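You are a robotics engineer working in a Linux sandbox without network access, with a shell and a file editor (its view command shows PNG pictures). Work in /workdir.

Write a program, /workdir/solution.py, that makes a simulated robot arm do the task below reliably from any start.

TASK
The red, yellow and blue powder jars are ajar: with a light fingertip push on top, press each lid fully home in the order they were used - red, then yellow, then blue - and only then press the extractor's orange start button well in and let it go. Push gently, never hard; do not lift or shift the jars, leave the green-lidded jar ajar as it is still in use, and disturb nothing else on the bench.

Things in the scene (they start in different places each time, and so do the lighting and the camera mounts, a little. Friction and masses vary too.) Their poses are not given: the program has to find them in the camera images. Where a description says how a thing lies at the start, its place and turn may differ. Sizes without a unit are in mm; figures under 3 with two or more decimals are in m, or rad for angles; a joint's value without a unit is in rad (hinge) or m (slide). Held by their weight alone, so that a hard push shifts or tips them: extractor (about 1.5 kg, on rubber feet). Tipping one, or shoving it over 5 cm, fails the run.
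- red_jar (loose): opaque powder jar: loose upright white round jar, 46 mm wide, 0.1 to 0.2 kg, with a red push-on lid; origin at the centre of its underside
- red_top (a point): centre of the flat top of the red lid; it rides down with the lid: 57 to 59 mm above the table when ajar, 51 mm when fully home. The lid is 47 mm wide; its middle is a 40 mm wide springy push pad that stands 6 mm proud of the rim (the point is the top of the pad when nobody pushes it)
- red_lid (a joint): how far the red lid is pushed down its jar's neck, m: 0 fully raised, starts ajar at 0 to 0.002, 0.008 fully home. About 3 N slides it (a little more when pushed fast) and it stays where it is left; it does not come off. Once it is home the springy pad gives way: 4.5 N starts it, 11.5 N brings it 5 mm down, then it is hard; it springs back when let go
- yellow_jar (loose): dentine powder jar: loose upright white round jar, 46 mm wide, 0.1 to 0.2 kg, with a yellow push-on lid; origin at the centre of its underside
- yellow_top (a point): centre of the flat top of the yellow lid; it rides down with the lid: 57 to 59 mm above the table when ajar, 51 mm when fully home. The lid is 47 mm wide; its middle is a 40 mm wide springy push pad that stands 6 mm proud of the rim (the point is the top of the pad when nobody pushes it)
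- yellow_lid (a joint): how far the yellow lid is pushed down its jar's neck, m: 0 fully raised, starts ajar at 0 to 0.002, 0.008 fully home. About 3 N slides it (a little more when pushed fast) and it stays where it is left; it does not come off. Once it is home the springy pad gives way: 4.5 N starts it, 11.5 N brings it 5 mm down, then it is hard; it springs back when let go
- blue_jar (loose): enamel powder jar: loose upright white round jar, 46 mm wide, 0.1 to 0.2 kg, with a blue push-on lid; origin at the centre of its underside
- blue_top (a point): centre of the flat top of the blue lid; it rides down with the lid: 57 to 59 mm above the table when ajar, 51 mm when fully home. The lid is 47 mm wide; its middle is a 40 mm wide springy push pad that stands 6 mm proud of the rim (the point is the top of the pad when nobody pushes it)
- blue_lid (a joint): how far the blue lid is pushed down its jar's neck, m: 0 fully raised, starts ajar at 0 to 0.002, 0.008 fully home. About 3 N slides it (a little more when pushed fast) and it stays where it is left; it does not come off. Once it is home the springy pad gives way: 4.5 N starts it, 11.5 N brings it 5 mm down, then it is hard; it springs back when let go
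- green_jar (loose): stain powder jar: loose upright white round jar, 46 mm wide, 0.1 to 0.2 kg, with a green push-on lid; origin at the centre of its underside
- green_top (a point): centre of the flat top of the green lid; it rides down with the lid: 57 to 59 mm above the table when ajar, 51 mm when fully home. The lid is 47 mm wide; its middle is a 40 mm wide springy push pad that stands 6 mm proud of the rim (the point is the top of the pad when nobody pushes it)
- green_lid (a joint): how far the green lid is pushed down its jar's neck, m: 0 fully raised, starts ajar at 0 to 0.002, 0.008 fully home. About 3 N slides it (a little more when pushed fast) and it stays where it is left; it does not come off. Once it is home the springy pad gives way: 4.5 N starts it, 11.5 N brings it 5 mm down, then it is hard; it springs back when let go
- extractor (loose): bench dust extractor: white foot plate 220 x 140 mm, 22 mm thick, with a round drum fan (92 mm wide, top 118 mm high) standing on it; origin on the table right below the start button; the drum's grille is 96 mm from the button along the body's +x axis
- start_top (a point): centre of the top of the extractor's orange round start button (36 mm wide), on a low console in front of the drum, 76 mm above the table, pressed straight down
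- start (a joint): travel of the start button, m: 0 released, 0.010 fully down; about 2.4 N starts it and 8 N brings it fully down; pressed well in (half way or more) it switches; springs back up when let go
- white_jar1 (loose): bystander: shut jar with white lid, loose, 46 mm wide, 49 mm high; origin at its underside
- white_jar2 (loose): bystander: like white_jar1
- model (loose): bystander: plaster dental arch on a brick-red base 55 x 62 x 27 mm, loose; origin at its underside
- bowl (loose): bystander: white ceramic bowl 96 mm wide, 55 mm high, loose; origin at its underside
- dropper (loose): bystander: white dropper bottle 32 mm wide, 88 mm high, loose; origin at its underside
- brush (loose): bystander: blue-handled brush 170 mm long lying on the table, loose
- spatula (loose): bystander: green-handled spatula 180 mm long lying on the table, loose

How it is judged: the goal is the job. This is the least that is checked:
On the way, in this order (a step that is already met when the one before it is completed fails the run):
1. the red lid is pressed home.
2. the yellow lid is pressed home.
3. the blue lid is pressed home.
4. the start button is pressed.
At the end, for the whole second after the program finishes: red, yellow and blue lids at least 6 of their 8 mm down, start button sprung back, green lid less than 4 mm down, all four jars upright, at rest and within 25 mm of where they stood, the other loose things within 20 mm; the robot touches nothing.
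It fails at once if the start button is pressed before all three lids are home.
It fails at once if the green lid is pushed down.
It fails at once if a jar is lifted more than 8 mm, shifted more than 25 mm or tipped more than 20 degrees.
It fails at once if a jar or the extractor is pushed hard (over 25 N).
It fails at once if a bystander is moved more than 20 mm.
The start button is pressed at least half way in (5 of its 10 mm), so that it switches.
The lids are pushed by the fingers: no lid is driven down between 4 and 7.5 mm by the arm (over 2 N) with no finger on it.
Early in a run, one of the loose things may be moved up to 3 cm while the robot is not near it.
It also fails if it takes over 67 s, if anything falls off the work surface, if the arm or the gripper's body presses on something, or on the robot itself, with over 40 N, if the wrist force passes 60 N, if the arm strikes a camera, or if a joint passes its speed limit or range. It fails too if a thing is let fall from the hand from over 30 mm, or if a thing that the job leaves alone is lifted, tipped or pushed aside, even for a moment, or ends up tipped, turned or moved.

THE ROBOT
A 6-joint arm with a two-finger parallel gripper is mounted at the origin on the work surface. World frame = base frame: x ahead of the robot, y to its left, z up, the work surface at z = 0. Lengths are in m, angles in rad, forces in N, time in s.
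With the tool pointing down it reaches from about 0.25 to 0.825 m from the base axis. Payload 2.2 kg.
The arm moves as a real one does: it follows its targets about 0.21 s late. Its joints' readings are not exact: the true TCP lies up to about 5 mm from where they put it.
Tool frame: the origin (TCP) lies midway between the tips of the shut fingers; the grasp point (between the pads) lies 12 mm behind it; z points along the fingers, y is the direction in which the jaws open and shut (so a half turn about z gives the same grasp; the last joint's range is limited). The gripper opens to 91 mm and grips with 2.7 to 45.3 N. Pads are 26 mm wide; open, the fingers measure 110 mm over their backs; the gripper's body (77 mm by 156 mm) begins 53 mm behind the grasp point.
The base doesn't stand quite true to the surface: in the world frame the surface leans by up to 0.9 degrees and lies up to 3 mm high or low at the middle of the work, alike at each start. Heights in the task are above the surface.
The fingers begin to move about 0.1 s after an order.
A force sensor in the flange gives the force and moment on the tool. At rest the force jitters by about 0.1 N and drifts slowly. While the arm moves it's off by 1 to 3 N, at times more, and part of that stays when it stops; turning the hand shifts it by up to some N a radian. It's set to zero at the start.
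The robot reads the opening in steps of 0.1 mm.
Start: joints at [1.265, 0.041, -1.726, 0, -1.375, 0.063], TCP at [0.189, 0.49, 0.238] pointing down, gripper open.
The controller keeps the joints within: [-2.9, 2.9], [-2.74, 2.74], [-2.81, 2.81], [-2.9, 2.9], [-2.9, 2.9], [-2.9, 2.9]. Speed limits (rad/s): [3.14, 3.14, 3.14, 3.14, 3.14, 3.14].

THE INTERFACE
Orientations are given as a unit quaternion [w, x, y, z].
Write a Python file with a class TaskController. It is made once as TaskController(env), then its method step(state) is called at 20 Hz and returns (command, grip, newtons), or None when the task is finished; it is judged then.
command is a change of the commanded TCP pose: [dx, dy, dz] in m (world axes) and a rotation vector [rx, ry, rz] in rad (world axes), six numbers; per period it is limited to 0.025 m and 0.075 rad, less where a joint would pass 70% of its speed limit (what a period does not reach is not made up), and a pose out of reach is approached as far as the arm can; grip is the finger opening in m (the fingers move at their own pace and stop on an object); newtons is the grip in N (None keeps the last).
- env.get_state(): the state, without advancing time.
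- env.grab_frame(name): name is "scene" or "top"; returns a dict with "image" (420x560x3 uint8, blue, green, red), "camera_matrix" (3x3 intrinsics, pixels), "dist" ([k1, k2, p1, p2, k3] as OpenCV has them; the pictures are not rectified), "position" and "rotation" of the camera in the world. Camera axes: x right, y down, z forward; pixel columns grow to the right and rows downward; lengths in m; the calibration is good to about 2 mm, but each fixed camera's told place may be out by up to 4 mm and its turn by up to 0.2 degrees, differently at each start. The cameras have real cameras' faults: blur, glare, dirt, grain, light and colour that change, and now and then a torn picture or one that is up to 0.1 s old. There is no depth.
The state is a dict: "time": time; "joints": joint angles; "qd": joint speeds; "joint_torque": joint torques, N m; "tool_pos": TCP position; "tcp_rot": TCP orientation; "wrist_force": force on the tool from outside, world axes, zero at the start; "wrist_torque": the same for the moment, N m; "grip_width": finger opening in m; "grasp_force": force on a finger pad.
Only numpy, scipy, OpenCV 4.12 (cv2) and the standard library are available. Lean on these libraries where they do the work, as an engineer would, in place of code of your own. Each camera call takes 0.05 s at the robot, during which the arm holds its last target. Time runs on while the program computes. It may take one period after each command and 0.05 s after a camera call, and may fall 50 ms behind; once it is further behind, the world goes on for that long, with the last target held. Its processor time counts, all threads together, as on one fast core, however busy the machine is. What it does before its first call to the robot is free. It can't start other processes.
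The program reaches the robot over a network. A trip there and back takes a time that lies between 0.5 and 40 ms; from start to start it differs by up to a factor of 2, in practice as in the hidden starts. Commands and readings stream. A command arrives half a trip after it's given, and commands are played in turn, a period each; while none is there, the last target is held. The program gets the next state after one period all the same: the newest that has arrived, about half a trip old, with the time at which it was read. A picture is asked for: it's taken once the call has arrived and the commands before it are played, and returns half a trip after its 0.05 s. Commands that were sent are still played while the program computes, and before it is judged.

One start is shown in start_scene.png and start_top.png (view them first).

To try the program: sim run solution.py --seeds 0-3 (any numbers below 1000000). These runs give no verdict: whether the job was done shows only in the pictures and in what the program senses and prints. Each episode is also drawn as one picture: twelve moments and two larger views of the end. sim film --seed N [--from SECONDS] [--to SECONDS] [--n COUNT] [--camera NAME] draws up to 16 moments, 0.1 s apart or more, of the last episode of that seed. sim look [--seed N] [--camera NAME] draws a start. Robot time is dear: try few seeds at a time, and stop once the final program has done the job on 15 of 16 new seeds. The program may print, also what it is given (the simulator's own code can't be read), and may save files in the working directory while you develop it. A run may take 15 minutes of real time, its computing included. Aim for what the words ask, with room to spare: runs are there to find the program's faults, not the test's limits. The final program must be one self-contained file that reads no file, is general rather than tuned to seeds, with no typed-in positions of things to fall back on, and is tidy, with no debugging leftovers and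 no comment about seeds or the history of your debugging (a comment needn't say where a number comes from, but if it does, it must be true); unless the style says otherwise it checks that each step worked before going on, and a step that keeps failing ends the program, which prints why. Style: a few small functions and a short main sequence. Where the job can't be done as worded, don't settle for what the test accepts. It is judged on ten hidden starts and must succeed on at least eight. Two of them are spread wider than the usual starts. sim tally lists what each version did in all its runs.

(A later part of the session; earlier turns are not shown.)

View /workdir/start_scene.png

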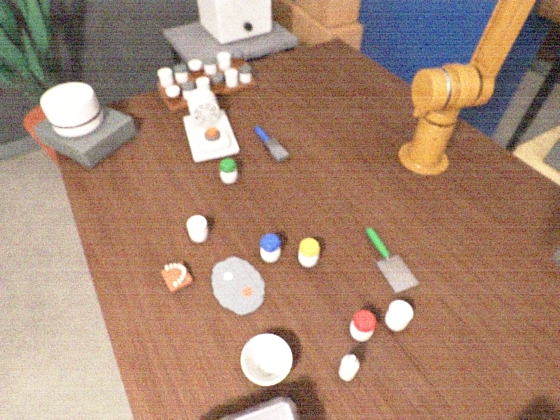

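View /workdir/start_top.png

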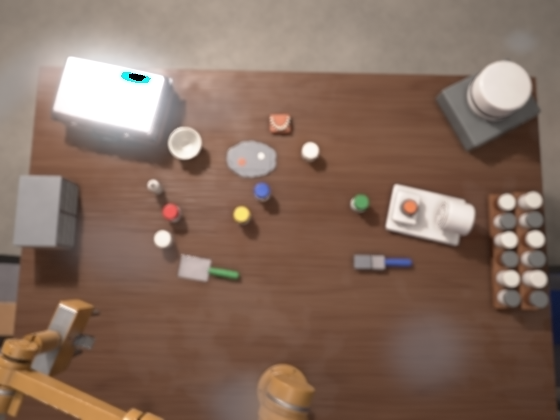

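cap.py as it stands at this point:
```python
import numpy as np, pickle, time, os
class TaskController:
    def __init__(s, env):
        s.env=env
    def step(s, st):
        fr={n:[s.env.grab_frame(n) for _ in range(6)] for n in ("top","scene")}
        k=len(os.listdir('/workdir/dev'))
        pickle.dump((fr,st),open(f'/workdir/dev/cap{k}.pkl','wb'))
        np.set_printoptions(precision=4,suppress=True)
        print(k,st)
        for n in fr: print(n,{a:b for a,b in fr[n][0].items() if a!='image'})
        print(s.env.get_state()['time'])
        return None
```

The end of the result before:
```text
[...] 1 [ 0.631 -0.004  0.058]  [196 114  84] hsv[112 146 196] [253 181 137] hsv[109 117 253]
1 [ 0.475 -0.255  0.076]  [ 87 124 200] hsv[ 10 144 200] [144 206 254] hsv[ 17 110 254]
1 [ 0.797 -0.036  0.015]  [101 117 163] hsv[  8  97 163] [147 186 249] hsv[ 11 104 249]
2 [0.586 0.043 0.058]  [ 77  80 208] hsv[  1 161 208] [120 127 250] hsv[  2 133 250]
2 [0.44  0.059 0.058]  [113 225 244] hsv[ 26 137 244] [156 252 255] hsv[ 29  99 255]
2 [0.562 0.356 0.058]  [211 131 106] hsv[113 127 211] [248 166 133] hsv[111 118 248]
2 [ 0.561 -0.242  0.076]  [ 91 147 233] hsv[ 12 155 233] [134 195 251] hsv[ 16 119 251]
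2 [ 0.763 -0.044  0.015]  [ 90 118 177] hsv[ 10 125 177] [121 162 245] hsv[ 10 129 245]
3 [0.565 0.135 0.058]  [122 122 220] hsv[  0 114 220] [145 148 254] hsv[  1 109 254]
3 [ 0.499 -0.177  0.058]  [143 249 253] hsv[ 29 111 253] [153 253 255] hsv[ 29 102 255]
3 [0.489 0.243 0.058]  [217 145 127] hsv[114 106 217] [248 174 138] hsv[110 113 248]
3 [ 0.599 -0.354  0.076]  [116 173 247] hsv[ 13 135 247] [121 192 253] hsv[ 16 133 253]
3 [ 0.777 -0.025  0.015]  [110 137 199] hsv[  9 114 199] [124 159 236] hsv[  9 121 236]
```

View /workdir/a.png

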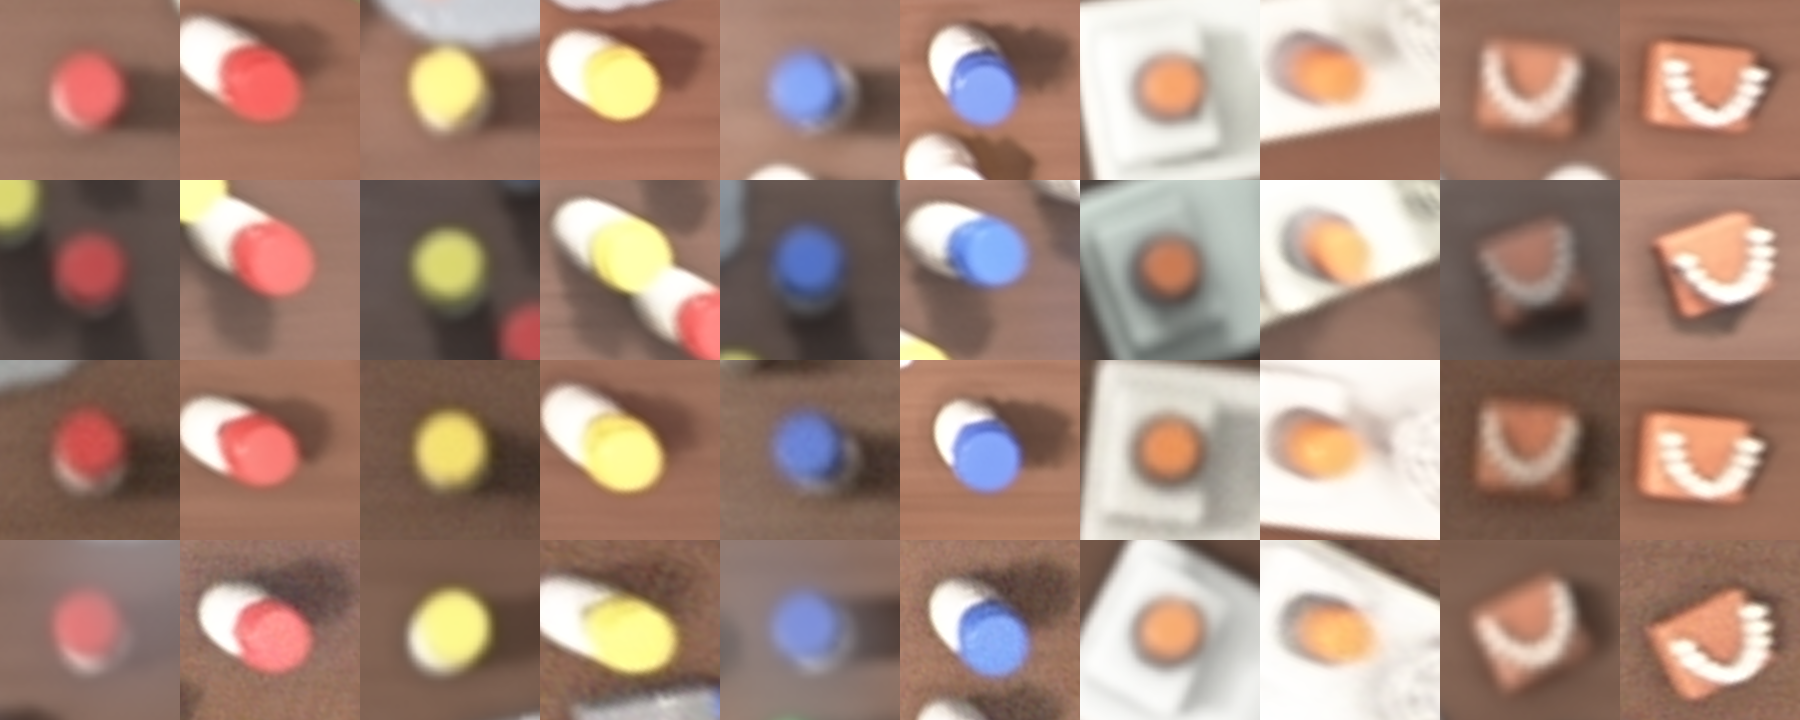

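```bash
cd /workdir; cat > solution.py <<'E'
"""Press the red, yellow and blue lids home, then the extractor's start button."""
from collections import namedtuple

import cv2
import numpy as np
from scipy.spatial.transform import Rotation

PERIOD = 0.05
CELL = 0.002            # m per pixel of a plan view
TRAVEL_Z = 0.16         # fingertip height that clears everything in the work area
STANDOFF = 0.020        # the slow push starts this far above a target
PUSH_SPEED = 0.007
TOUCH_N = 1.5

# top: height of the surface to push; middle: mid height of the coloured part;
# tint: how strongly a pixel (b, g, r) has the target's colour.
Target = namedtuple("Target", "name top middle radius force tint")
LIDS = [
    Target("red lid", 0.058, 0.049, 0.0235, 8.0, lambda b, g, r: r - g - 1.5 * abs(g - b)),
    Target("yellow lid", 0.058, 0.049, 0.0235, 8.0, lambda b, g, r: np.minimum(r, g) - b - abs(r - g) / 2),
    Target("blue lid", 0.058, 0.049, 0.0235, 8.0, lambda b, g, r: b - np.maximum(r, g)),
]
BUTTON = Target("start button", 0.076, 0.071, 0.018, 7.0, lambda b, g, r: np.minimum(r - g, g - b))


class Failure(Exception):
    """A step of the job did not work."""


def photograph(env, camera):
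    """A frame whose image is the median of several, against grain and torn pictures."""
    frames = [env.grab_frame(camera) for _ in range(5)]
    return dict(frames[-1], image=np.median([f["image"] for f in frames], axis=0).astype(np.float32))


def plan_view(frame, target, grid):
    """The target's tint at each (x, y) of the grid, on the level plane through the target."""
    to_camera = Rotation.from_quat(frame["rotation"], scalar_first=True).inv().as_matrix()
    x0, y0 = grid[0, 0]
    origin = np.array([x0, y0, target.middle]) - frame["position"]
    plan_to_ray = to_camera @ np.column_stack([[CELL, 0, 0], [0, CELL, 0], origin])
    maps = cv2.initUndistortRectifyMap(frame["camera_matrix"], frame["dist"], np.linalg.inv(plan_to_ray),
                                       np.eye(3), grid.shape[1::-1], cv2.CV_32FC1)
    return cv2.remap(target.tint(*cv2.split(frame["image"])), *maps, cv2.INTER_LINEAR).clip(0)


def make_grid(low, high):
    return np.dstack(np.meshgrid(*(np.arange(a, b, CELL) for a, b in zip(low, high))))


def spot_score(view, radius):
    """How far the tint of a disc exceeds the strongest tint on a ring around it."""
    n = round((radius + 0.020) / CELL)
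    distance = np.hypot(*np.mgrid[-n:n + 1, -n:n + 1])
    disc = (distance <= 0.8 * radius / CELL).astype(np.float32)
    ring = (abs(distance - n) < 0.5).astype(np.uint8)
    return cv2.filter2D(view, -1, disc / disc.sum()) - cv2.dilate(cv2.blur(view, (3, 3)), ring)


def measure(frame, target, near):
    """Centre of the target's coloured patch close to `near`, or None if it is not seen whole."""
    grid = make_grid(near - 0.09, near + 0.09)
    view = plan_view(frame, target, grid)
    score = spot_score(view, target.radius) * (np.linalg.norm(grid - near, axis=2) < 0.045)
    peak = np.unravel_index(score.argmax(), score.shape)
    distance = np.linalg.norm(grid - grid[peak], axis=2)
    inside = np.median(view[distance < 0.6 * target.radius])
    outside = np.median(view[abs(distance - 2 * target.radius) < CELL])
    patch = (view > (inside + outside) / 2) & (distance < 2 * target.radius)
    size = patch.sum() * CELL ** 2 / (np.pi * target.radius ** 2)
    print(f"   {target.name} score {score[peak]:.0f} in {inside:.0f} out {outside:.0f} size {size:.2f} at {(grid[patch].mean(axis=0)*1000).round(1)}") #DBG
    if score[peak] < 10 or not 0.6 < size < 2.0:
        return None
    return grid[patch].mean(axis=0)


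def find(frames, target):
    """Where each camera sees the target; only at its true height do the two views add up."""
    grid = make_grid((0.2, -0.65), (0.85, 0.65))
    score = sum(np.sqrt(spot_score(plan_view(f, target, grid), target.radius).clip(0)) for f in frames)
    near = grid[np.unravel_index(score.argmax(), score.shape)]
    s2=score*(np.linalg.norm(grid-near,axis=2)>.06); print(f"  best {score.max():.1f} second {s2.max():.1f} at {grid[np.unravel_index(s2.argmax(), score.shape)].round(2)}") #DBG
    return [measure(f, target, near) for f in frames]
E
cat > t.py <<'E'
import pickle,numpy as np,glob,time,sys
import solution as S
for p in sorted(glob.glob(sys.argv[1])):
    fr,st=pickle.load(open(p,'rb'))
    F=[dict(fr[n][0],image=np.median([f['image'] for f in fr[n][:5]],0).astype(np.float32)) for n in ('top','scene')]
    print(p);t=time.time()
    for T in S.LIDS+[S.BUTTON]:
        a,b=S.find(F,T); print('     diff',None if a is None or b is None else ((b-a)*1000).round(1))
    print(time.time()-t)
E
python3 t.py 'dev/cap*.pkl'
```

```text
dev/cap0.pkl
  best 21.1 second 6.4 at [ 0.49 -0.37]
   red lid score 103 in 125 out 11 size 0.92 at [430.8 -37.9]
   red lid score 120 in 141 out 16 size 1.14 at [428.8 -37.5]
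     diff [-2.   0.3]
  best 19.1 second 4.0 at [0.61 0.4 ]
   yellow lid score 90 in 96 out 0 size 0.96 at [598.6 125.8]
   yellow lid score 93 in 98 out 0 size 1.11 at [595.  124.7]
     diff [-3.7 -1.1]
  best 17.2 second 6.5 at [ 0.38 -0.26]
   blue lid score 72 in 77 out 0 size 0.89 at [487.9 329.3]
   blue lid score 77 in 77 out 0 size 1.00 at [483.1 327.4]
     diff [-4.8 -1.9]
  best 13.1 second 3.7 at [0.7  0.17]
   start button score 47 in 53 out 1 size 0.95 at [ 482.8 -372.5]
   start button score 44 in 65 out 8 size 1.06 at [ 485.4 -362.5]
     diff [ 2.6 10.1]
0.19286894798278809
dev/cap1.pkl
  best 19.4 second 6.3 at [ 0.48 -0.26]
   red lid score 90 in 106 out 5 size 0.89 at [503.8 -11.6]
   red lid score 101 in 112 out 12 size 1.23 at [505.3 -19.6]
     diff [ 1.6 -8. ]
  best 18.1 second 5.0 at [ 0.47 -0.28]
   yellow lid score 88 in 97 out 0 size 0.90 at [553.2  47.1]
   yellow lid score 77 in 81 out 0 size 1.25 at [555.6  40.4]
     diff [ 2.4 -6.7]
  best 17.1 second 6.3 at [ 0.31 -0.33]
   blue lid score 72 in 80 out 0 size 0.87 at [638.6  -3.4]
   blue lid score 75 in 74 out 0 size 1.12 at [640.6  -9.5]
     diff [ 2.  -6.1]
  best 11.2 second 4.1 at [0.82 0.  ]
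   start button score 32 in 36 out 0 size 0.85 at [ 477.2 -256.8]
   start button score 32 in 47 out 4 size 1.35 at [ 484.2 -254.2]
     diff [7.  2.6]
0.17264223098754883
dev/cap2.pkl
  best 19.5 second 3.4 at [ 0.56 -0.24]
   red lid score 98 in 118 out 4 size 0.82 at [592.6  43.5]
   red lid score 98 in 111 out 13 size 1.16 at [583.3  44.5]
     diff [-9.3  1. ]
  best 18.7 second 5.7 at [ 0.55 -0.26]
   yellow lid score 87 in 100 out 0 size 0.92 at [442.3  58.2]
   yellow lid score 90 in 94 out 0 size 1.27 at [432.9  58.8]
     diff [-9.3  0.6]
  best 17.0 second 6.6 at [ 0.36 -0.29]
   blue lid score 70 in 78 out 0 size 0.79 at [565.6 359.3]
   blue lid score 83 in 83 out 0 size 0.98 at [554.8 355.9]
     diff [-10.8  -3.4]
  best 12.5 second 3.9 at [0.7  0.17]
   start button score 44 in 54 out 4 size 0.99 at [ 562.9 -243.5]
   start button score 45 in 57 out 7 size 1.42 at [ 558.9 -230.7]
     diff [-3.9 12.8]
0.16590571403503418
dev/cap3.pkl
  best 16.6 second 3.3 at [ 0.6  -0.37]
   red lid score 69 in 95 out 14 size 0.85 at [570.4 138.7]
   red lid score 81 in 99 out 13 size 1.20 at [557.8 127.7]
     diff [-12.6 -11. ]
  best 19.1 second 5.7 at [ 0.59 -0.37]
   yellow lid score 96 in 104 out 0 size 1.02 at [ 502.5 -181.6]
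   yellow lid score 98 in 105 out 0 size 1.36 at [ 491.6 -186. ]
     diff [-10.8  -4.3]
  best 15.7 second 7.1 at [ 0.45 -0.28]
   blue lid score 64 in 70 out 0 size 0.87 at [492.7 247.1]
   blue lid score 71 in 70 out 0 size 1.09 at [479.4 237.6]
     diff [-13.3  -9.4]
  best 13.9 second 3.8 at [0.69 0.17]
   start button score 50 in 55 out 0 size 0.98 at [ 600.5 -355.7]
   start button score 51 in 60 out 4 size 1.33 at [ 593.9 -353. ]
     diff [-6.6  2.6]
0.16558432579040527
```

```bash
cd /workdir; cat >> solution.py <<'E'


def survey(env, targets):
    """For each target: its place by both cameras, and its place by the scene camera alone."""
    for _ in range(3):
        frames = [photograph(env, camera) for camera in ("top", "scene")]
        sightings = [find(frames, target) for target in targets]
        missing = [t.name for t, (top, scene) in zip(targets, sightings)
                   if top is None or scene is None or np.linalg.norm(top - scene) > 0.03]
        if not missing:
            return [((top + scene) / 2, scene) for top, scene in sightings]
    raise Failure("cannot find the " + ", ".join(missing))


class TaskController:
    def __init__(self, env):
        self.env = env
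        self.state = None
        self.script = self.run()

    def step(self, state):
        self.state = state
        try:
            return np.append(next(self.script), np.zeros(3)), 0.0, 20.0
        except StopIteration:
            return None

    def wait(self, seconds):
        """Hold still; returns the mean upward force over the last quarter second."""
        forces = []
        for _ in range(round(seconds / PERIOD)):
            yield np.zeros(3)
            forces.append(self.state["wrist_force"][2])
        return np.mean(forces[-5:])

    def move(self, goal, speed=0.25):
        """Move smoothly in a straight line, and check the arrival."""
        for _ in range(3):
            way = goal - self.state["tool_pos"]
            count = int((0.3 + np.linalg.norm(way) / speed) / PERIOD)
            for share in np.diff(1 - np.cos(np.linspace(0, np.pi, count + 1))) / 2:
                yield share * way
            yield from self.wait(0.5)
            if np.linalg.norm(goal - self.state["tool_pos"]) < 0.002:
                return
        raise Failure(f"cannot reach {goal.round(3)}")

    def run(self):
        import pickle #DBG
        targets = LIDS + [BUTTON]
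        for target, (place, seen) in zip(targets, survey(self.env, targets)):
            yield from self.move(np.append(place, TRAVEL_Z))
            f=photograph(self.env, "scene"); self.dump(target.name+' hover',f)
            now = measure(f, target, seen)
            print(target.name, self.state['time'], place, None if now is None else (now-seen)*1000)
            if now is not None: place = place + now - seen
            yield from self.move(np.append(place, target.top + STANDOFF))
            rest = yield from self.wait(0.3)
            while self.state["wrist_force"][2] - rest < target.force and self.state["tool_pos"][2] > target.top - 0.025:
                yield np.array([0, 0, -PUSH_SPEED * PERIOD])
            yield from self.wait(0.6)
            self.dump(target.name+' press',photograph(self.env, "scene"))
            for _ in range(30):
                yield np.array([0, 0, 0.01 * PERIOD])
            yield from self.wait(0.5)
            yield from self.move(np.append(place, TRAVEL_Z))
E
cat > mk.sh <<'E'
cat solution.py > dbg.py; cat >> dbg.py <<'X'

import pickle,os,uuid
_B=TaskController; _ph=photograph
_REC={'log':[],'pics':[]}
def photograph(env,c):
    f=_ph(env,c); _REC['pics'].append((c,env.get_state(),dict(f,image=f['image'].astype(np.uint8)))); return f
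class TaskController(_B):
    def dump(s,*a): pass
    def step(s,st):
        r=super().step(st); _REC['log'].append((st,r))
        if r is None:
            n='/workdir/dev/run_'+uuid.uuid4().hex[:5]+'.pkl'; pickle.dump(_REC,open(n,'wb')); print(n)
        return r
X
E
sh mk.sh; sim run dbg.py --seeds 0-1; python3 -c "import matplotlib"
```

```text
seed 0: ran (52.21 s, 0.11 s of it while the program computed)
  peaks (forces smoothed over 0.04 s; joint_speed as a share of its limit): {'wrist_N': 9.98, 'joint_speed': 0.22}
  printed:
      best 16.6 second 3.4 at [ 0.55 -0.62]
       red lid score 69 in 95 out 14 size 0.85 at [570.4 138.7]
       red lid score 82 in 100 out 12 size 1.20 at [557.9 127.7]
      best 18.9 second 5.6 at [ 0.59 -0.37]
       yellow lid score 96 in 104 out 0 size 1.02 at [ 502.5 -181.6]
       yellow lid score 90 in 98 out 0 size 1.40 at [ 491.9 -186.1]
      best 15.9 second 7.0 at [ 0.45 -0.28]
       blue lid score 64 in 70 out 0 size 0.87 at [492.7 247.1]
       blue lid score 76 in 75 out 0 size 1.07 at [479.1 237.7]
      best 14.0 second 3.6 at [0.69 0.16]
       start button score 50 in 55 out 0 size 0.98 at [ 600.5 -355.7]
       start button score 51 in 61 out 5 size 1.33 at [ 593.7 -353.1]
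       red lid score 75 in 95 out 16 size 1.21 at [557.7 127.3]
    red lid 3.5833 [0.56414442 0.13320274] [-0.21333333 -0.35428571]
       yellow lid score 94 in 100 out 0 size 1.39 at [ 491.7 -186.7]
    yellow lid 15.1333 [ 0.49716477 -0.18385343] [-0.15257048 -0.61028192]
       blue lid score 79 in 79 out 0 size 1.06 at [479.  237.9]
    blue lid 27.6667 [0.48589485 0.2423689 ] [-0.06507592  0.28633406]
       start button score 51 in 62 out 4 size 1.30 at [ 593.7 -352.7]
    start button 40.0583 [ 0.59707728 -0.35438421] [0.03636364 0.38181818]
    /workdir/dev/run_473f6.pkl
seed 1: ran (50.31 s, 0.13 s of it while the program computed)
  peaks (forces smoothed over 0.04 s; joint_speed as a share of its limit): {'wrist_N': 11.89, 'joint_speed': 0.26}
  printed:
      best 19.4 second 6.2 at [ 0.48 -0.26]
       red lid score 90 in 106 out 5 size 0.89 at [503.8 -11.6]
       red lid score 100 in 112 out 12 size 1.22 at [505.3 -19.5]
      best 18.1 second 5.0 at [ 0.47 -0.28]
       yellow lid score 88 in 97 out 0 size 0.90 at [553.2  47.1]
       yellow lid score 77 in 81 out 0 size 1.25 at [555.6  40.4]
      best 17.1 second 6.2 at [ 0.31 -0.33]
       blue lid score 72 in 80 out 0 size 0.87 at [638.6  -3.4]
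       blue lid score 75 in 74 out 0 size 1.12 at [640.6  -9.5]
      best 11.0 second 4.1 at [0.82 0.  ]
       start button score 32 in 36 out 0 size 0.85 at [ 477.2 -256.8]
       start button score 31 in 46 out 4 size 1.34 at [ 484.2 -254.1]
       red lid score 101 in 113 out 12 size 1.23 at [505.2 -19.6]
    red lid 3.9667 [ 0.50453887 -0.01557737] [-0.13857678 -0.11235955]
       yellow lid score 83 in 86 out 0 size 1.22 at [555.8  40.1]
    yellow lid 14.8583 [0.55441426 0.0437179 ] [ 0.17358491 -0.29056604]
       blue lid score 74 in 72 out 0 size 1.12 at [640.5  -9.5]
    blue lid 25.7583 [ 0.63960139 -0.00643639] [-0.14876033 -0.00826446]
       start button score 37 in 54 out 5 size 1.24 at [ 484.5 -254.5]
    start button 37.4 [ 0.48073649 -0.25542564] [ 0.31111111 -0.45714286]
    /workdir/dev/run_b5a34.pkl
seed 0 drawn, picture: /workdir/pics/film_6_0.png
seed 1 drawn, picture: /workdir/pics/film_6_1.png
2 run
Traceback (most recent call last):
  File "<string>", line 1, in <module>
    import matplotlib
ModuleNotFoundError: No module named 'matplotlib'
```

View /workdir/pics/film_6_0.png

```bash
cd /workdir; cat > pl.py <<'E'
import pickle,sys,cv2,numpy as np
rows=[]
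for p in sys.argv[1:]:
    L=pickle.load(open(p,'rb'))['log']
    z=np.array([s['tool_pos'][2] for s,r in L]);F=np.array([s['wrist_force'] for s,r in L]);dz=np.array([0 if r is None else r[0][2] for s,r in L])
    low=np.r_[0,z<0.115,0].astype(int); e=np.flatnonzero(np.diff(low)).reshape(-1,2)
    row=[]
    for a,b in e[:4]:
        im=np.full((400,480,3),255,np.uint8)
        P=lambda z,f:(int((0.1-z)*7000),int(330-f*22))
        for zz in range(40,101,5): cv2.line(im,P(zz/1e3,-3),P(zz/1e3,15),(220,)*3); cv2.putText(im,str(zz),(P(zz/1e3,0)[0],395),0,.35,(0,0,0))
        for f in range(-2,15,2): cv2.line(im,P(.1,f),P(0.03,f),(220,)*3); cv2.putText(im,str(f),P(.1,f),0,.35,(0,0,0))
        for i in range(a,b-1):
            cv2.line(im,P(z[i],F[i,2]),P(z[i+1],F[i+1,2]),(0,0,255) if z[i+1]<z[i] else (255,0,0))
            cv2.circle(im,P(z[i],np.hypot(*(F[i,:2]-F[a+15,:2]))),1,(0,160,0))
        row.append(im)
    row+= [np.zeros((400,480,3),np.uint8)]*(4-len(row))
    rows.append(np.hstack(row))
cv2.imwrite('a.png',np.vstack(rows))
E
python3 pl.py dev/run_473f6.pkl dev/run_b5a34.pkl
cat > crop.py <<'E'
import pickle,sys,cv2,numpy as np
from scipy.spatial.transform import Rotation as R
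rows=[]
for p in sys.argv[1:]:
    row=[]
    for c,st,f in pickle.load(open(p,'rb'))['pics'][2:]:
        Pc=R.from_quat(f['rotation'],scalar_first=True).inv().apply(st['tool_pos']-f['position'])
        uv=cv2.projectPoints(Pc[None],np.zeros(3),np.zeros(3),f['camera_matrix'],f['dist'])[0].ravel()
        im=cv2.resize(cv2.getRectSubPix(f['image'],(75,75),tuple(uv)),None,fx=6,fy=6,interpolation=cv2.INTER_CUBIC)
        cv2.circle(im,(225,225),2,(0,255,0),-1);row.append(im)
    rows+= [np.hstack(row[0:8:2]),np.hstack(row[1:8:2])]
cv2.imwrite('b.png',np.vstack(rows))
E
python3 crop.py dev/run_473f6.pkl dev/run_b5a34.pkl
```

View /workdir/a.png

View /workdir/b.png

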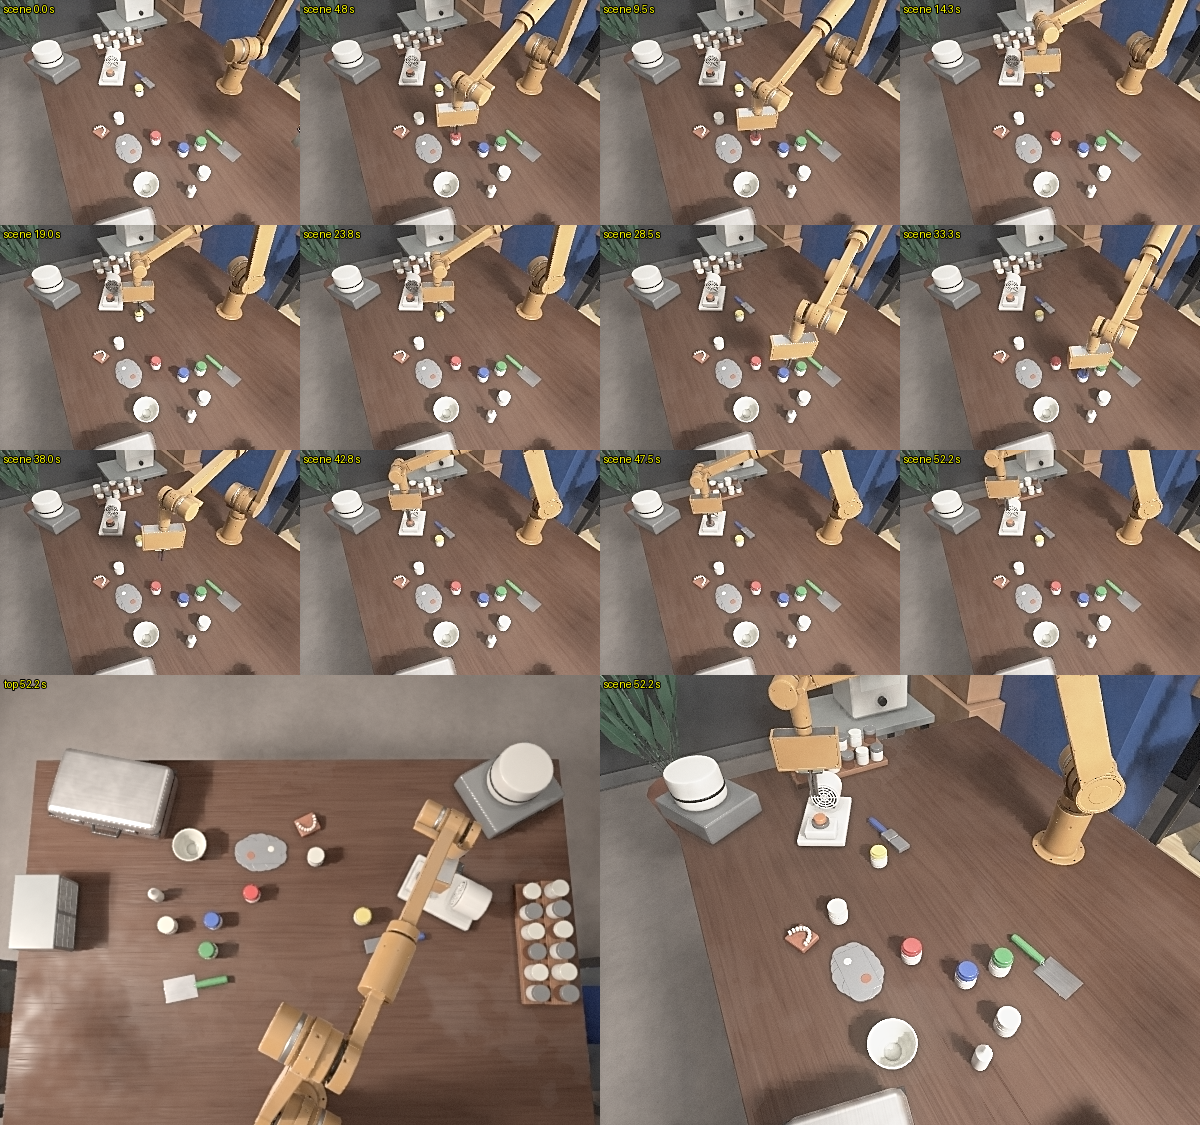

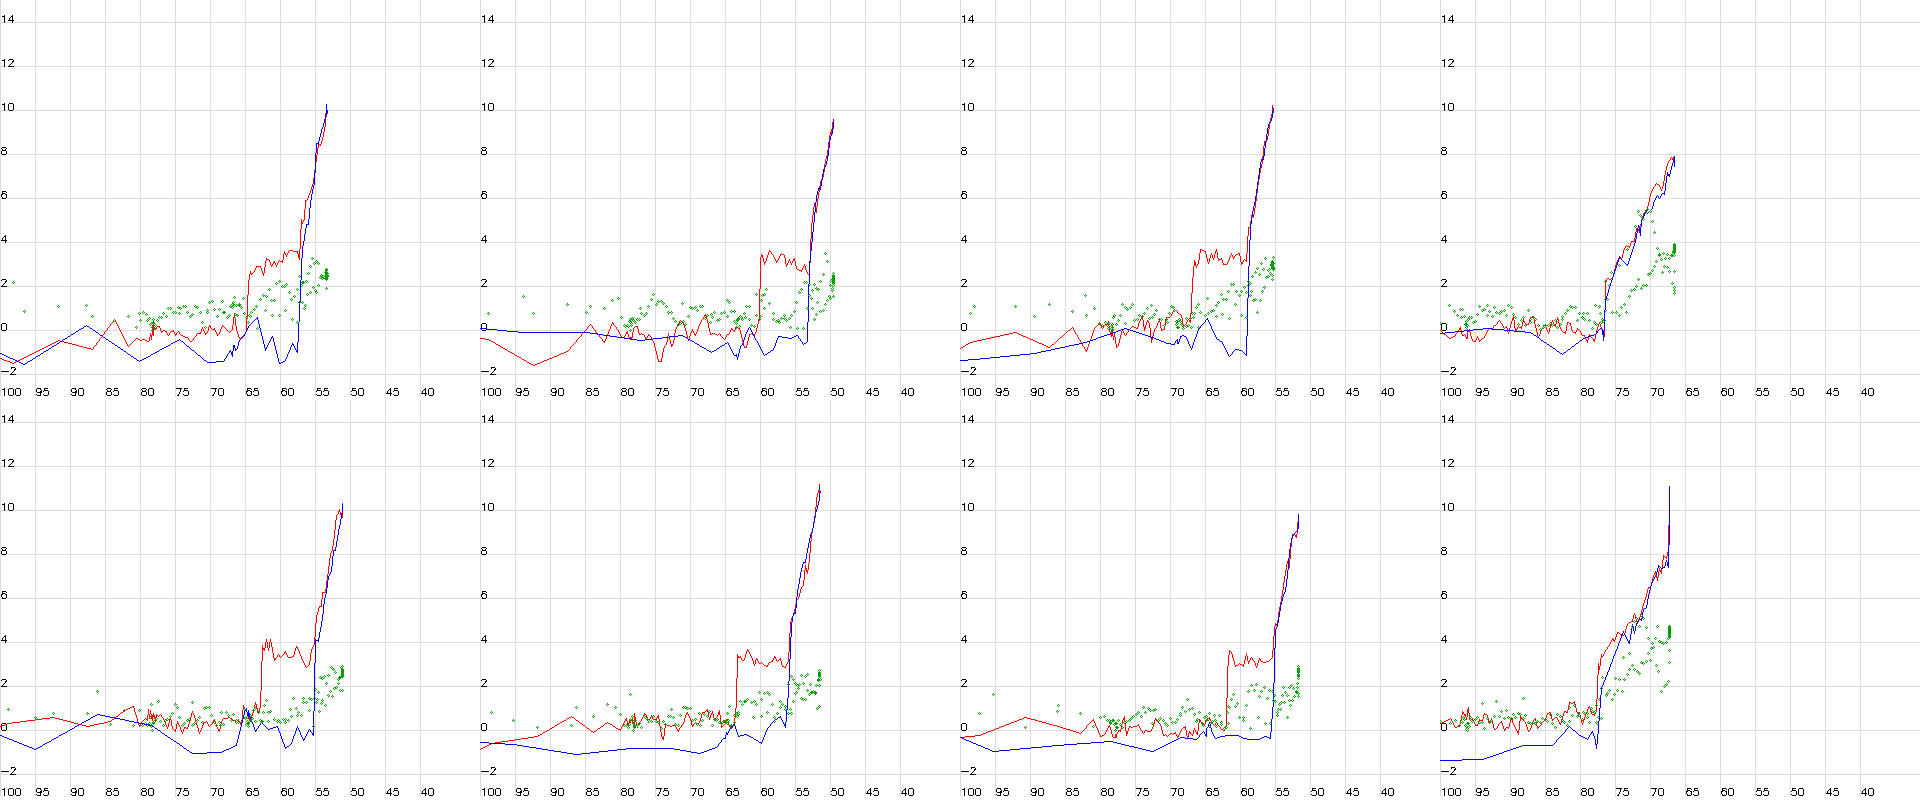

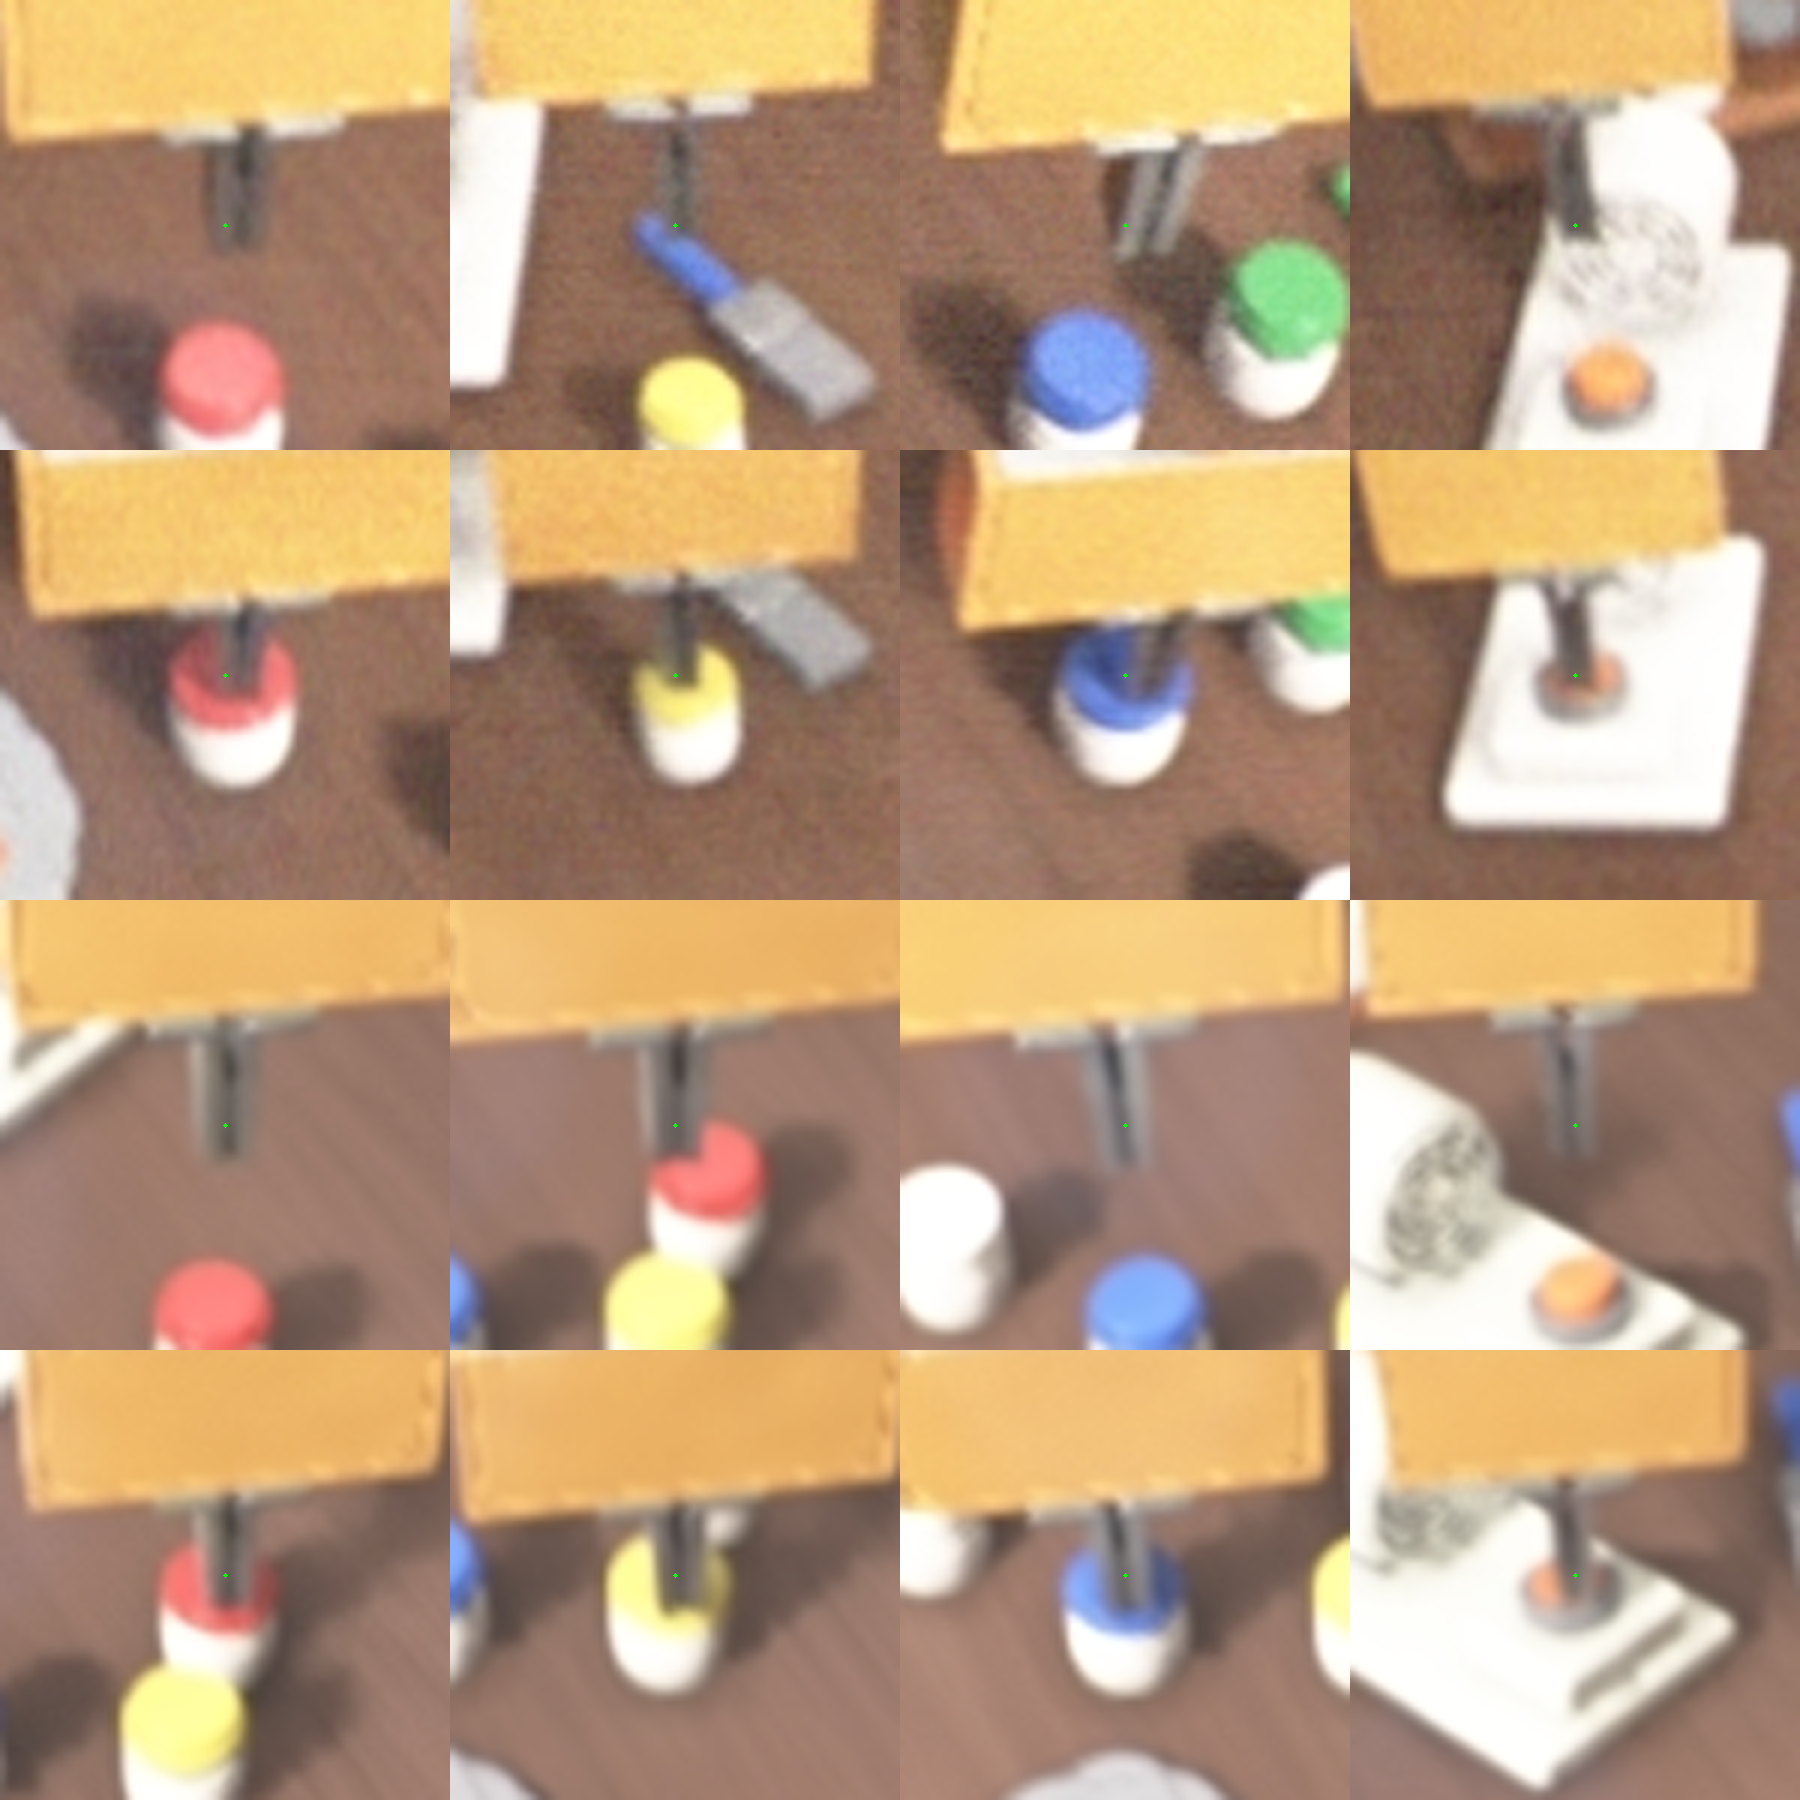

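```bash
cd /workdir; cat > solution.py <<'E'
"""Press the red, yellow and blue lids home, then the extractor's start button.

Both cameras locate each target by its colour. The shut fingertips push it slowly under
force control, and the spring felt on the way back up shows whether the push worked.
"""
from collections import namedtuple

import cv2
import numpy as np
from scipy.spatial.transform import Rotation

PERIOD = 0.05       # s per command
CELL = 0.002        # m per pixel of a plan view
TRAVEL_Z = 0.15     # fingertip height that clears the extractor's drum
STANDOFF = 0.020    # the slow push covers this much above and below a target's nominal top
PUSH_SPEED = 0.007  # m/s; the lagging arm runs on about 1.5 mm after a stop
TOUCH_N = 1.5       # more upward force than this is contact
STOP_N = 7.5        # well above what slides a lid, well below a hard push
HELD_N = 5.5        # only a lid that is home, or a button over half way in, bears this
TRIES = 3

# tint: how strongly a pixel (b, g, r) has the target's colour; top: height of the face to push;
# middle: mid height of the coloured part; stroke: travel in contact at which a push stops;
# rebound: how far the spring must follow the finger back up.
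Target = namedtuple("Target", "name tint top middle radius stroke rebound")
LID = dict(top=0.058, middle=0.049, radius=0.0235, stroke=0.012, rebound=0.0015)
TARGETS = [
    Target("red lid", lambda b, g, r: r - g - 1.5 * abs(g - b), **LID),
    Target("yellow lid", lambda b, g, r: np.minimum(r, g) - b - abs(r - g) / 2, **LID),
    Target("blue lid", lambda b, g, r: b - np.maximum(r, g), **LID),
    Target("start button", lambda b, g, r: np.minimum(r - g, g - b),
           top=0.076, middle=0.071, radius=0.018, stroke=0.007, rebound=0.0055),
]


class Failure(Exception):
    """A step of the job keeps failing."""


def photograph(env, camera):
    """A frame whose image is the median of several, against grain and torn pictures."""
    frames = [env.grab_frame(camera) for _ in range(5)]
    image = np.median([f["image"] for f in frames], axis=0)
    return dict(frames[-1], image=image.astype(np.float32))


def make_grid(low, high):
    """World (x, y) of each pixel of a plan view."""
    return np.dstack(np.meshgrid(*(np.arange(a, b, CELL) for a, b in zip(low, high))))


def plan_view(frame, target, grid):
    """The target's tint over the grid, on the level plane through the target."""
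    to_camera = Rotation.from_quat(frame["rotation"], scalar_first=True).inv().as_matrix()
    corner = np.append(grid[0, 0], target.middle) - frame["position"]
    plan_to_ray = to_camera @ np.column_stack([[CELL, 0, 0], [0, CELL, 0], corner])
    maps = cv2.initUndistortRectifyMap(frame["camera_matrix"], frame["dist"], np.linalg.inv(plan_to_ray),
                                       np.eye(3), grid.shape[1::-1], cv2.CV_32FC1)
    return cv2.remap(target.tint(*cv2.split(frame["image"])), *maps, cv2.INTER_LINEAR).clip(0)


def spot_score(view, radius):
    """How far the tint of a disc exceeds the strongest tint on a ring around it."""
    n = round((radius + 0.020) / CELL)
    distance = np.hypot(*np.mgrid[-n:n + 1, -n:n + 1])
    disc = (distance <= 0.8 * radius / CELL).astype(np.float32)
    ring = (abs(distance - n) < 0.5).astype(np.uint8)
    score = cv2.filter2D(view, -1, disc / disc.sum()) - cv2.dilate(cv2.blur(view, (3, 3)), ring)
    return score.clip(0)


def measure(frame, target, near):
    """Centre of the target's coloured patch close to `near`, or None if it is not seen there."""
    grid = make_grid(near - 0.09, near + 0.09)
    view = plan_view(frame, target, grid)
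    score = spot_score(view, target.radius) * (np.linalg.norm(grid - near, axis=2) < 0.04)
    peak = np.unravel_index(score.argmax(), score.shape)
    distance = np.linalg.norm(grid - grid[peak], axis=2)
    inside = np.median(view[distance < 0.6 * target.radius])
    outside = np.median(view[abs(distance - 2 * target.radius) < CELL])
    patch = (view > (inside + outside) / 2) & (distance < 2 * target.radius)
    size = patch.sum() * CELL ** 2 / (np.pi * target.radius ** 2)
    return grid[patch].mean(axis=0) if score[peak] > 10 and 0.5 < size < 2.2 else None


def find(frames, target):
    """Where each camera sees the target. Look-alikes at other heights do not line up in both."""
    grid = make_grid((0.2, -0.65), (0.85, 0.65))
    score = sum(np.sqrt(spot_score(plan_view(f, target, grid), target.radius)) for f in frames)
    near = grid[np.unravel_index(score.argmax(), score.shape)]
    return [measure(f, target, near) for f in frames]


def survey(env):
    """Each target's place (the mean of both cameras), and where the scene camera alone puts it."""
    for _ in range(TRIES):
        frames = [photograph(env, camera) for camera in ("top", "scene")]
        sightings = [find(frames, target) for target in TARGETS]
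        missing = [target.name for target, (top, scene) in zip(TARGETS, sightings)
                   if top is None or scene is None or np.linalg.norm(top - scene) > 0.028]
        if not missing:
            return [((top + scene) / 2, scene) for top, scene in sightings]
    raise Failure("the cameras do not agree on the " + ", ".join(missing))


class TaskController:
    """The motions are generators that yield one change of position per period."""

    def __init__(self, env):
        self.env = env
        self.state = env.get_state()
        self.commanded = np.array(self.state["tool_pos"])
        self.camera_xy = env.grab_frame("scene")["position"][:2]
        self.script = self.run()

    def step(self, state):
        self.state = state
        try:
            change = next(self.script)
        except StopIteration:
            return None
        except Failure as reason:
            print("Stopped:", reason)
            return None
        self.commanded += change
        return np.append(change, np.zeros(3)), 0.0, 20.0

    def hold(self, seconds):
        """Hold still; returns the mean upward force over the last quarter second."""
        forces = []
        for _ in range(round(seconds / PERIOD)):
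            yield np.zeros(3)
            forces.append(self.state["wrist_force"][2])
        return np.mean(forces[-5:])

    def glide(self, goal):
        """Command a smooth straight line to the goal."""
        way = goal - self.commanded
        count = round((0.3 + np.linalg.norm(way) / 0.25) / PERIOD)
        for share in -np.diff(np.cos(np.linspace(0, np.pi, count + 1))) / 2:
            yield share * way

    def move(self, goal):
        """Go to the goal, come to rest and check the arrival."""
        for _ in range(TRIES):
            yield from self.glide(goal)
            yield from self.hold(0.5)
            if np.linalg.norm(goal - self.state["tool_pos"]) < 0.003:
                return
            self.commanded = np.array(self.state["tool_pos"])
        raise Failure(f"the arm cannot reach {goal.round(3)}")

    def aim(self, target, place, seen):
        """Hover just behind the target and look again, in case it was moved; returns its place."""
        away = (place - self.camera_xy) / np.linalg.norm(place - self.camera_xy)
        shift = np.zeros(2)
        for _ in range(TRIES + 1):
            yield from self.move(np.append(place + shift + 0.03 * away, TRAVEL_Z))
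            now = measure(photograph(self.env, "scene"), target, seen + shift)
            if now is not None:
                previous, shift = shift, now - seen
                if np.linalg.norm(shift - previous) < 0.004:
                    return place + shift
        raise Failure(f"no steady view of the {target.name}")

    def creep(self, end_z, zero, stop_force=np.inf, stop_travel=np.inf):
        """Move slowly up or down until a limit is met; returns the travel made in contact."""
        way = end_z - self.commanded[2]
        travel, forces = 0.0, [0.0]
        for _ in range(round(abs(way) / (PUSH_SPEED * PERIOD))):
            height = self.state["tool_pos"][2]
            yield np.array([0, 0, np.sign(way) * PUSH_SPEED * PERIOD])
            forces.append(self.state["wrist_force"][2] - zero)
            if forces[-1] > TOUCH_N:
                travel += np.sign(way) * (self.state["tool_pos"][2] - height)
            if np.mean(forces[-2:]) > stop_force or travel > stop_travel:
                break
        return travel

    def push(self, target, place):
        """Push once and withdraw; returns whether the target's spring was felt well compressed."""
        yield from self.move(np.append(place, target.top + STANDOFF))
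        zero = yield from self.hold(0.25)
        yield from self.creep(target.top - STANDOFF, zero, STOP_N, target.stroke)
        force = (yield from self.hold(0.6)) - zero
        rebound = yield from self.creep(self.commanded[2] + target.rebound + 0.006, zero)
        yield from self.glide(np.append(place, TRAVEL_Z))
        print(f"{target.name}: held {force:.1f} N, sprang back {rebound * 1000:.1f} mm")
        return force > HELD_N and rebound > target.rebound

    def press(self, target, place, seen):
        for _ in range(TRIES):
            spot = yield from self.aim(target, place, seen)
            if (yield from self.push(target, spot)):
                return
        raise Failure(f"the {target.name} does not go in as it should")

    def run(self):
        for target, (place, seen) in zip(TARGETS, survey(self.env)):
            yield from self.press(target, place, seen)
        yield from self.hold(0.5)
        print("Done: three lids home, start button pressed and let go.")
E
cat > mk.sh <<'E'
cat solution.py > dbg.py; cat >> dbg.py <<'X'

import pickle,os,uuid
_B=TaskController; _ph=photograph
_REC={'log':[],'pics':[]}
def photograph(env,c):
    f=_ph(env,c); _REC['pics'].append((c,env.get_state(),dict(f,image=f['image'].astype(np.uint8)))); return f
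class TaskController(_B):
    def aim(s,t,p,seen):
        r=yield from super().aim(t,p,seen); print('   t',s.state['time'],p.round(3),'cam diff',((seen-p)*2000).round(),'shift',((r-p)*1000).round(1)); return r
    def step(s,st):
        r=super().step(st); _REC['log'].append((st,r))
        if r is None:
            n='/workdir/dev/run_'+uuid.uuid4().hex[:5]+'.pkl'; pickle.dump(_REC,open(n,'wb')); print(n)
        return r
X
E
sh mk.sh; sim run dbg.py --seeds 2-5
cat > cap.py <<'E'
import pickle, uuid
class TaskController:
    def __init__(s, env): s.env=env
    def step(s, st):
        fr={n:[s.env.grab_frame(n) for _ in range(5)] for n in ("top","scene")}
        k=uuid.uuid4().hex[:5]; pickle.dump((fr,st),open(f'/workdir/dev/cap_{k}.pkl','wb')); print(k)
E
sim run cap.py --seeds 10-33 | grep -v -e peaks -e printed | paste - - | cut -c1-60
```

```text
seed 2: ran (31.51 s, 0.18 s of it while the program computed)
  peaks (forces smoothed over 0.04 s; joint_speed as a share of its limit): {'wrist_N': 9.88, 'joint_speed': 0.24}
  printed:
       t 4.125 [0.588 0.044] cam diff [-9.  2.] shift [ 0.  -0.1]
    red lid: held 8.7 N, sprang back 0.3 mm
       t 12.9917 [0.588 0.044] cam diff [-9.  2.] shift [0.2 3.1]
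    red lid: held 9.6 N, sprang back 0.3 mm
       t 22.0667 [0.588 0.044] cam diff [-9.  2.] shift [-0.8  3. ]
    red lid: held 9.3 N, sprang back 0.3 mm
    Stopped: the red lid does not go in as it should
    /workdir/dev/run_5d65f.pkl
seed 3: ran (32.76 s, 0.14 s of it while the program computed)
  peaks (forces smoothed over 0.04 s; joint_speed as a share of its limit): {'wrist_N': 9.98, 'joint_speed': 0.29}
  printed:
       t 4.025 [ 0.43  -0.038] cam diff [-2.  0.] shift [0.1 0.4]
    red lid: held 9.9 N, sprang back 1.4 mm
       t 14.1083 [ 0.43  -0.038] cam diff [-2.  0.] shift [0.6 4. ]
    red lid: held 9.4 N, sprang back 1.4 mm
       t 23.175 [ 0.43  -0.038] cam diff [-2.  0.] shift [0.  3.8]
    red lid: held 10.0 N, sprang back 1.4 mm
    Stopped: the red lid does not go in as it should
    /workdir/dev/run_1b5d2.pkl
seed 4: ran (35.61 s, 0.12 s of it while the program computed)
  peaks (forces smoothed over 0.04 s; joint_speed as a share of its limit): {'wrist_N': 11.13, 'joint_speed': 0.35}
  printed:
       t 4.5833 [ 0.389 -0.188] cam diff [ 0. -2.] shift [0.2 0.4]
    red lid: held 9.4 N, sprang back 1.4 mm
       t 15.8 [ 0.389 -0.188] cam diff [ 0. -2.] shift [1.9 6.7]
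    red lid: held 10.3 N, sprang back 1.5 mm
       t 26.0083 [ 0.389 -0.188] cam diff [ 0. -2.] shift [1.2 7.1]
    red lid: held 9.7 N, sprang back 1.5 mm
    Stopped: the red lid does not go in as it should
    /workdir/dev/run_a6bf5.pkl
seed 5: ran (30.27 s, 0.1 s of it while the program computed)
  peaks (forces smoothed over 0.04 s; joint_speed as a share of its limit): {'wrist_N': 10.61, 'joint_speed': 0.21}
  printed:
       t 3.6917 [0.591 0.173] cam diff [-4. -5.] shift [ 0.1 -0.1]
    red lid: held 9.9 N, sprang back 0.1 mm
       t 12.3167 [0.591 0.173] cam diff [-4. -5.] shift [-0.1  2.1]
    red lid: held 10.3 N, sprang back 0.1 mm
       t 21.1833 [0.591 0.173] cam diff [-4. -5.] shift [-1.   1.5]
    red lid: held 9.7 N, sprang back 0.1 mm
    Stopped: the red lid does not go in as it should
    /workdir/dev/run_43dcb.pkl
seed 2 drawn, picture: /workdir/pics/film_10_2.png
seed 3 drawn, picture: /workdir/pics/film_10_3.png
seed 4 drawn, picture: /workdir/pics/film_10_4.png
seed 5 drawn, picture: /workdir/pics/film_10_5.png
4 run
seed 10: ran (1.91 s)	    e63db
seed 11: ran (1.91 s)	    e3aa9
seed 12: ran (1.92 s)	    9ddae
seed 13: ran (1.95 s)	    be363
seed 14: ran (1.92 s)	    fbf1d
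seed 15: ran (1.89 s)	    268e2
seed 16: ran (1.89 s)	    7dc39
seed 17: ran (1.89 s)	    dff0a
seed 18: ran (1.89 s)	    21e65
seed 19: ran (1.93 s)	    acb65
seed 20: ran (1.95 s)	    253e2
seed 21: ran (1.89 s)	    90c7b
seed 22: ran (1.97 s)	    8e5d5
seed 23: ran (1.97 s)	    b1f2d
seed 24: ran (1.96 s)	    2c3c6
seed 25: ran (1.93 s)	    7712a
seed 26: ran (1.9 s)	    671b8
seed 27: ran (1.95 s)	    dac2a
seed 28: ran (1.92 s)	    1018e
seed 29: ran (1.89 s)	    937d2
seed 30: ran (1.91 s)	    11077
seed 31: ran (1.96 s)	    6fbcd
seed 32: ran (1.95 s)	    c1db2
seed 33: ran (1.95 s)	    8f16a
24 run
```

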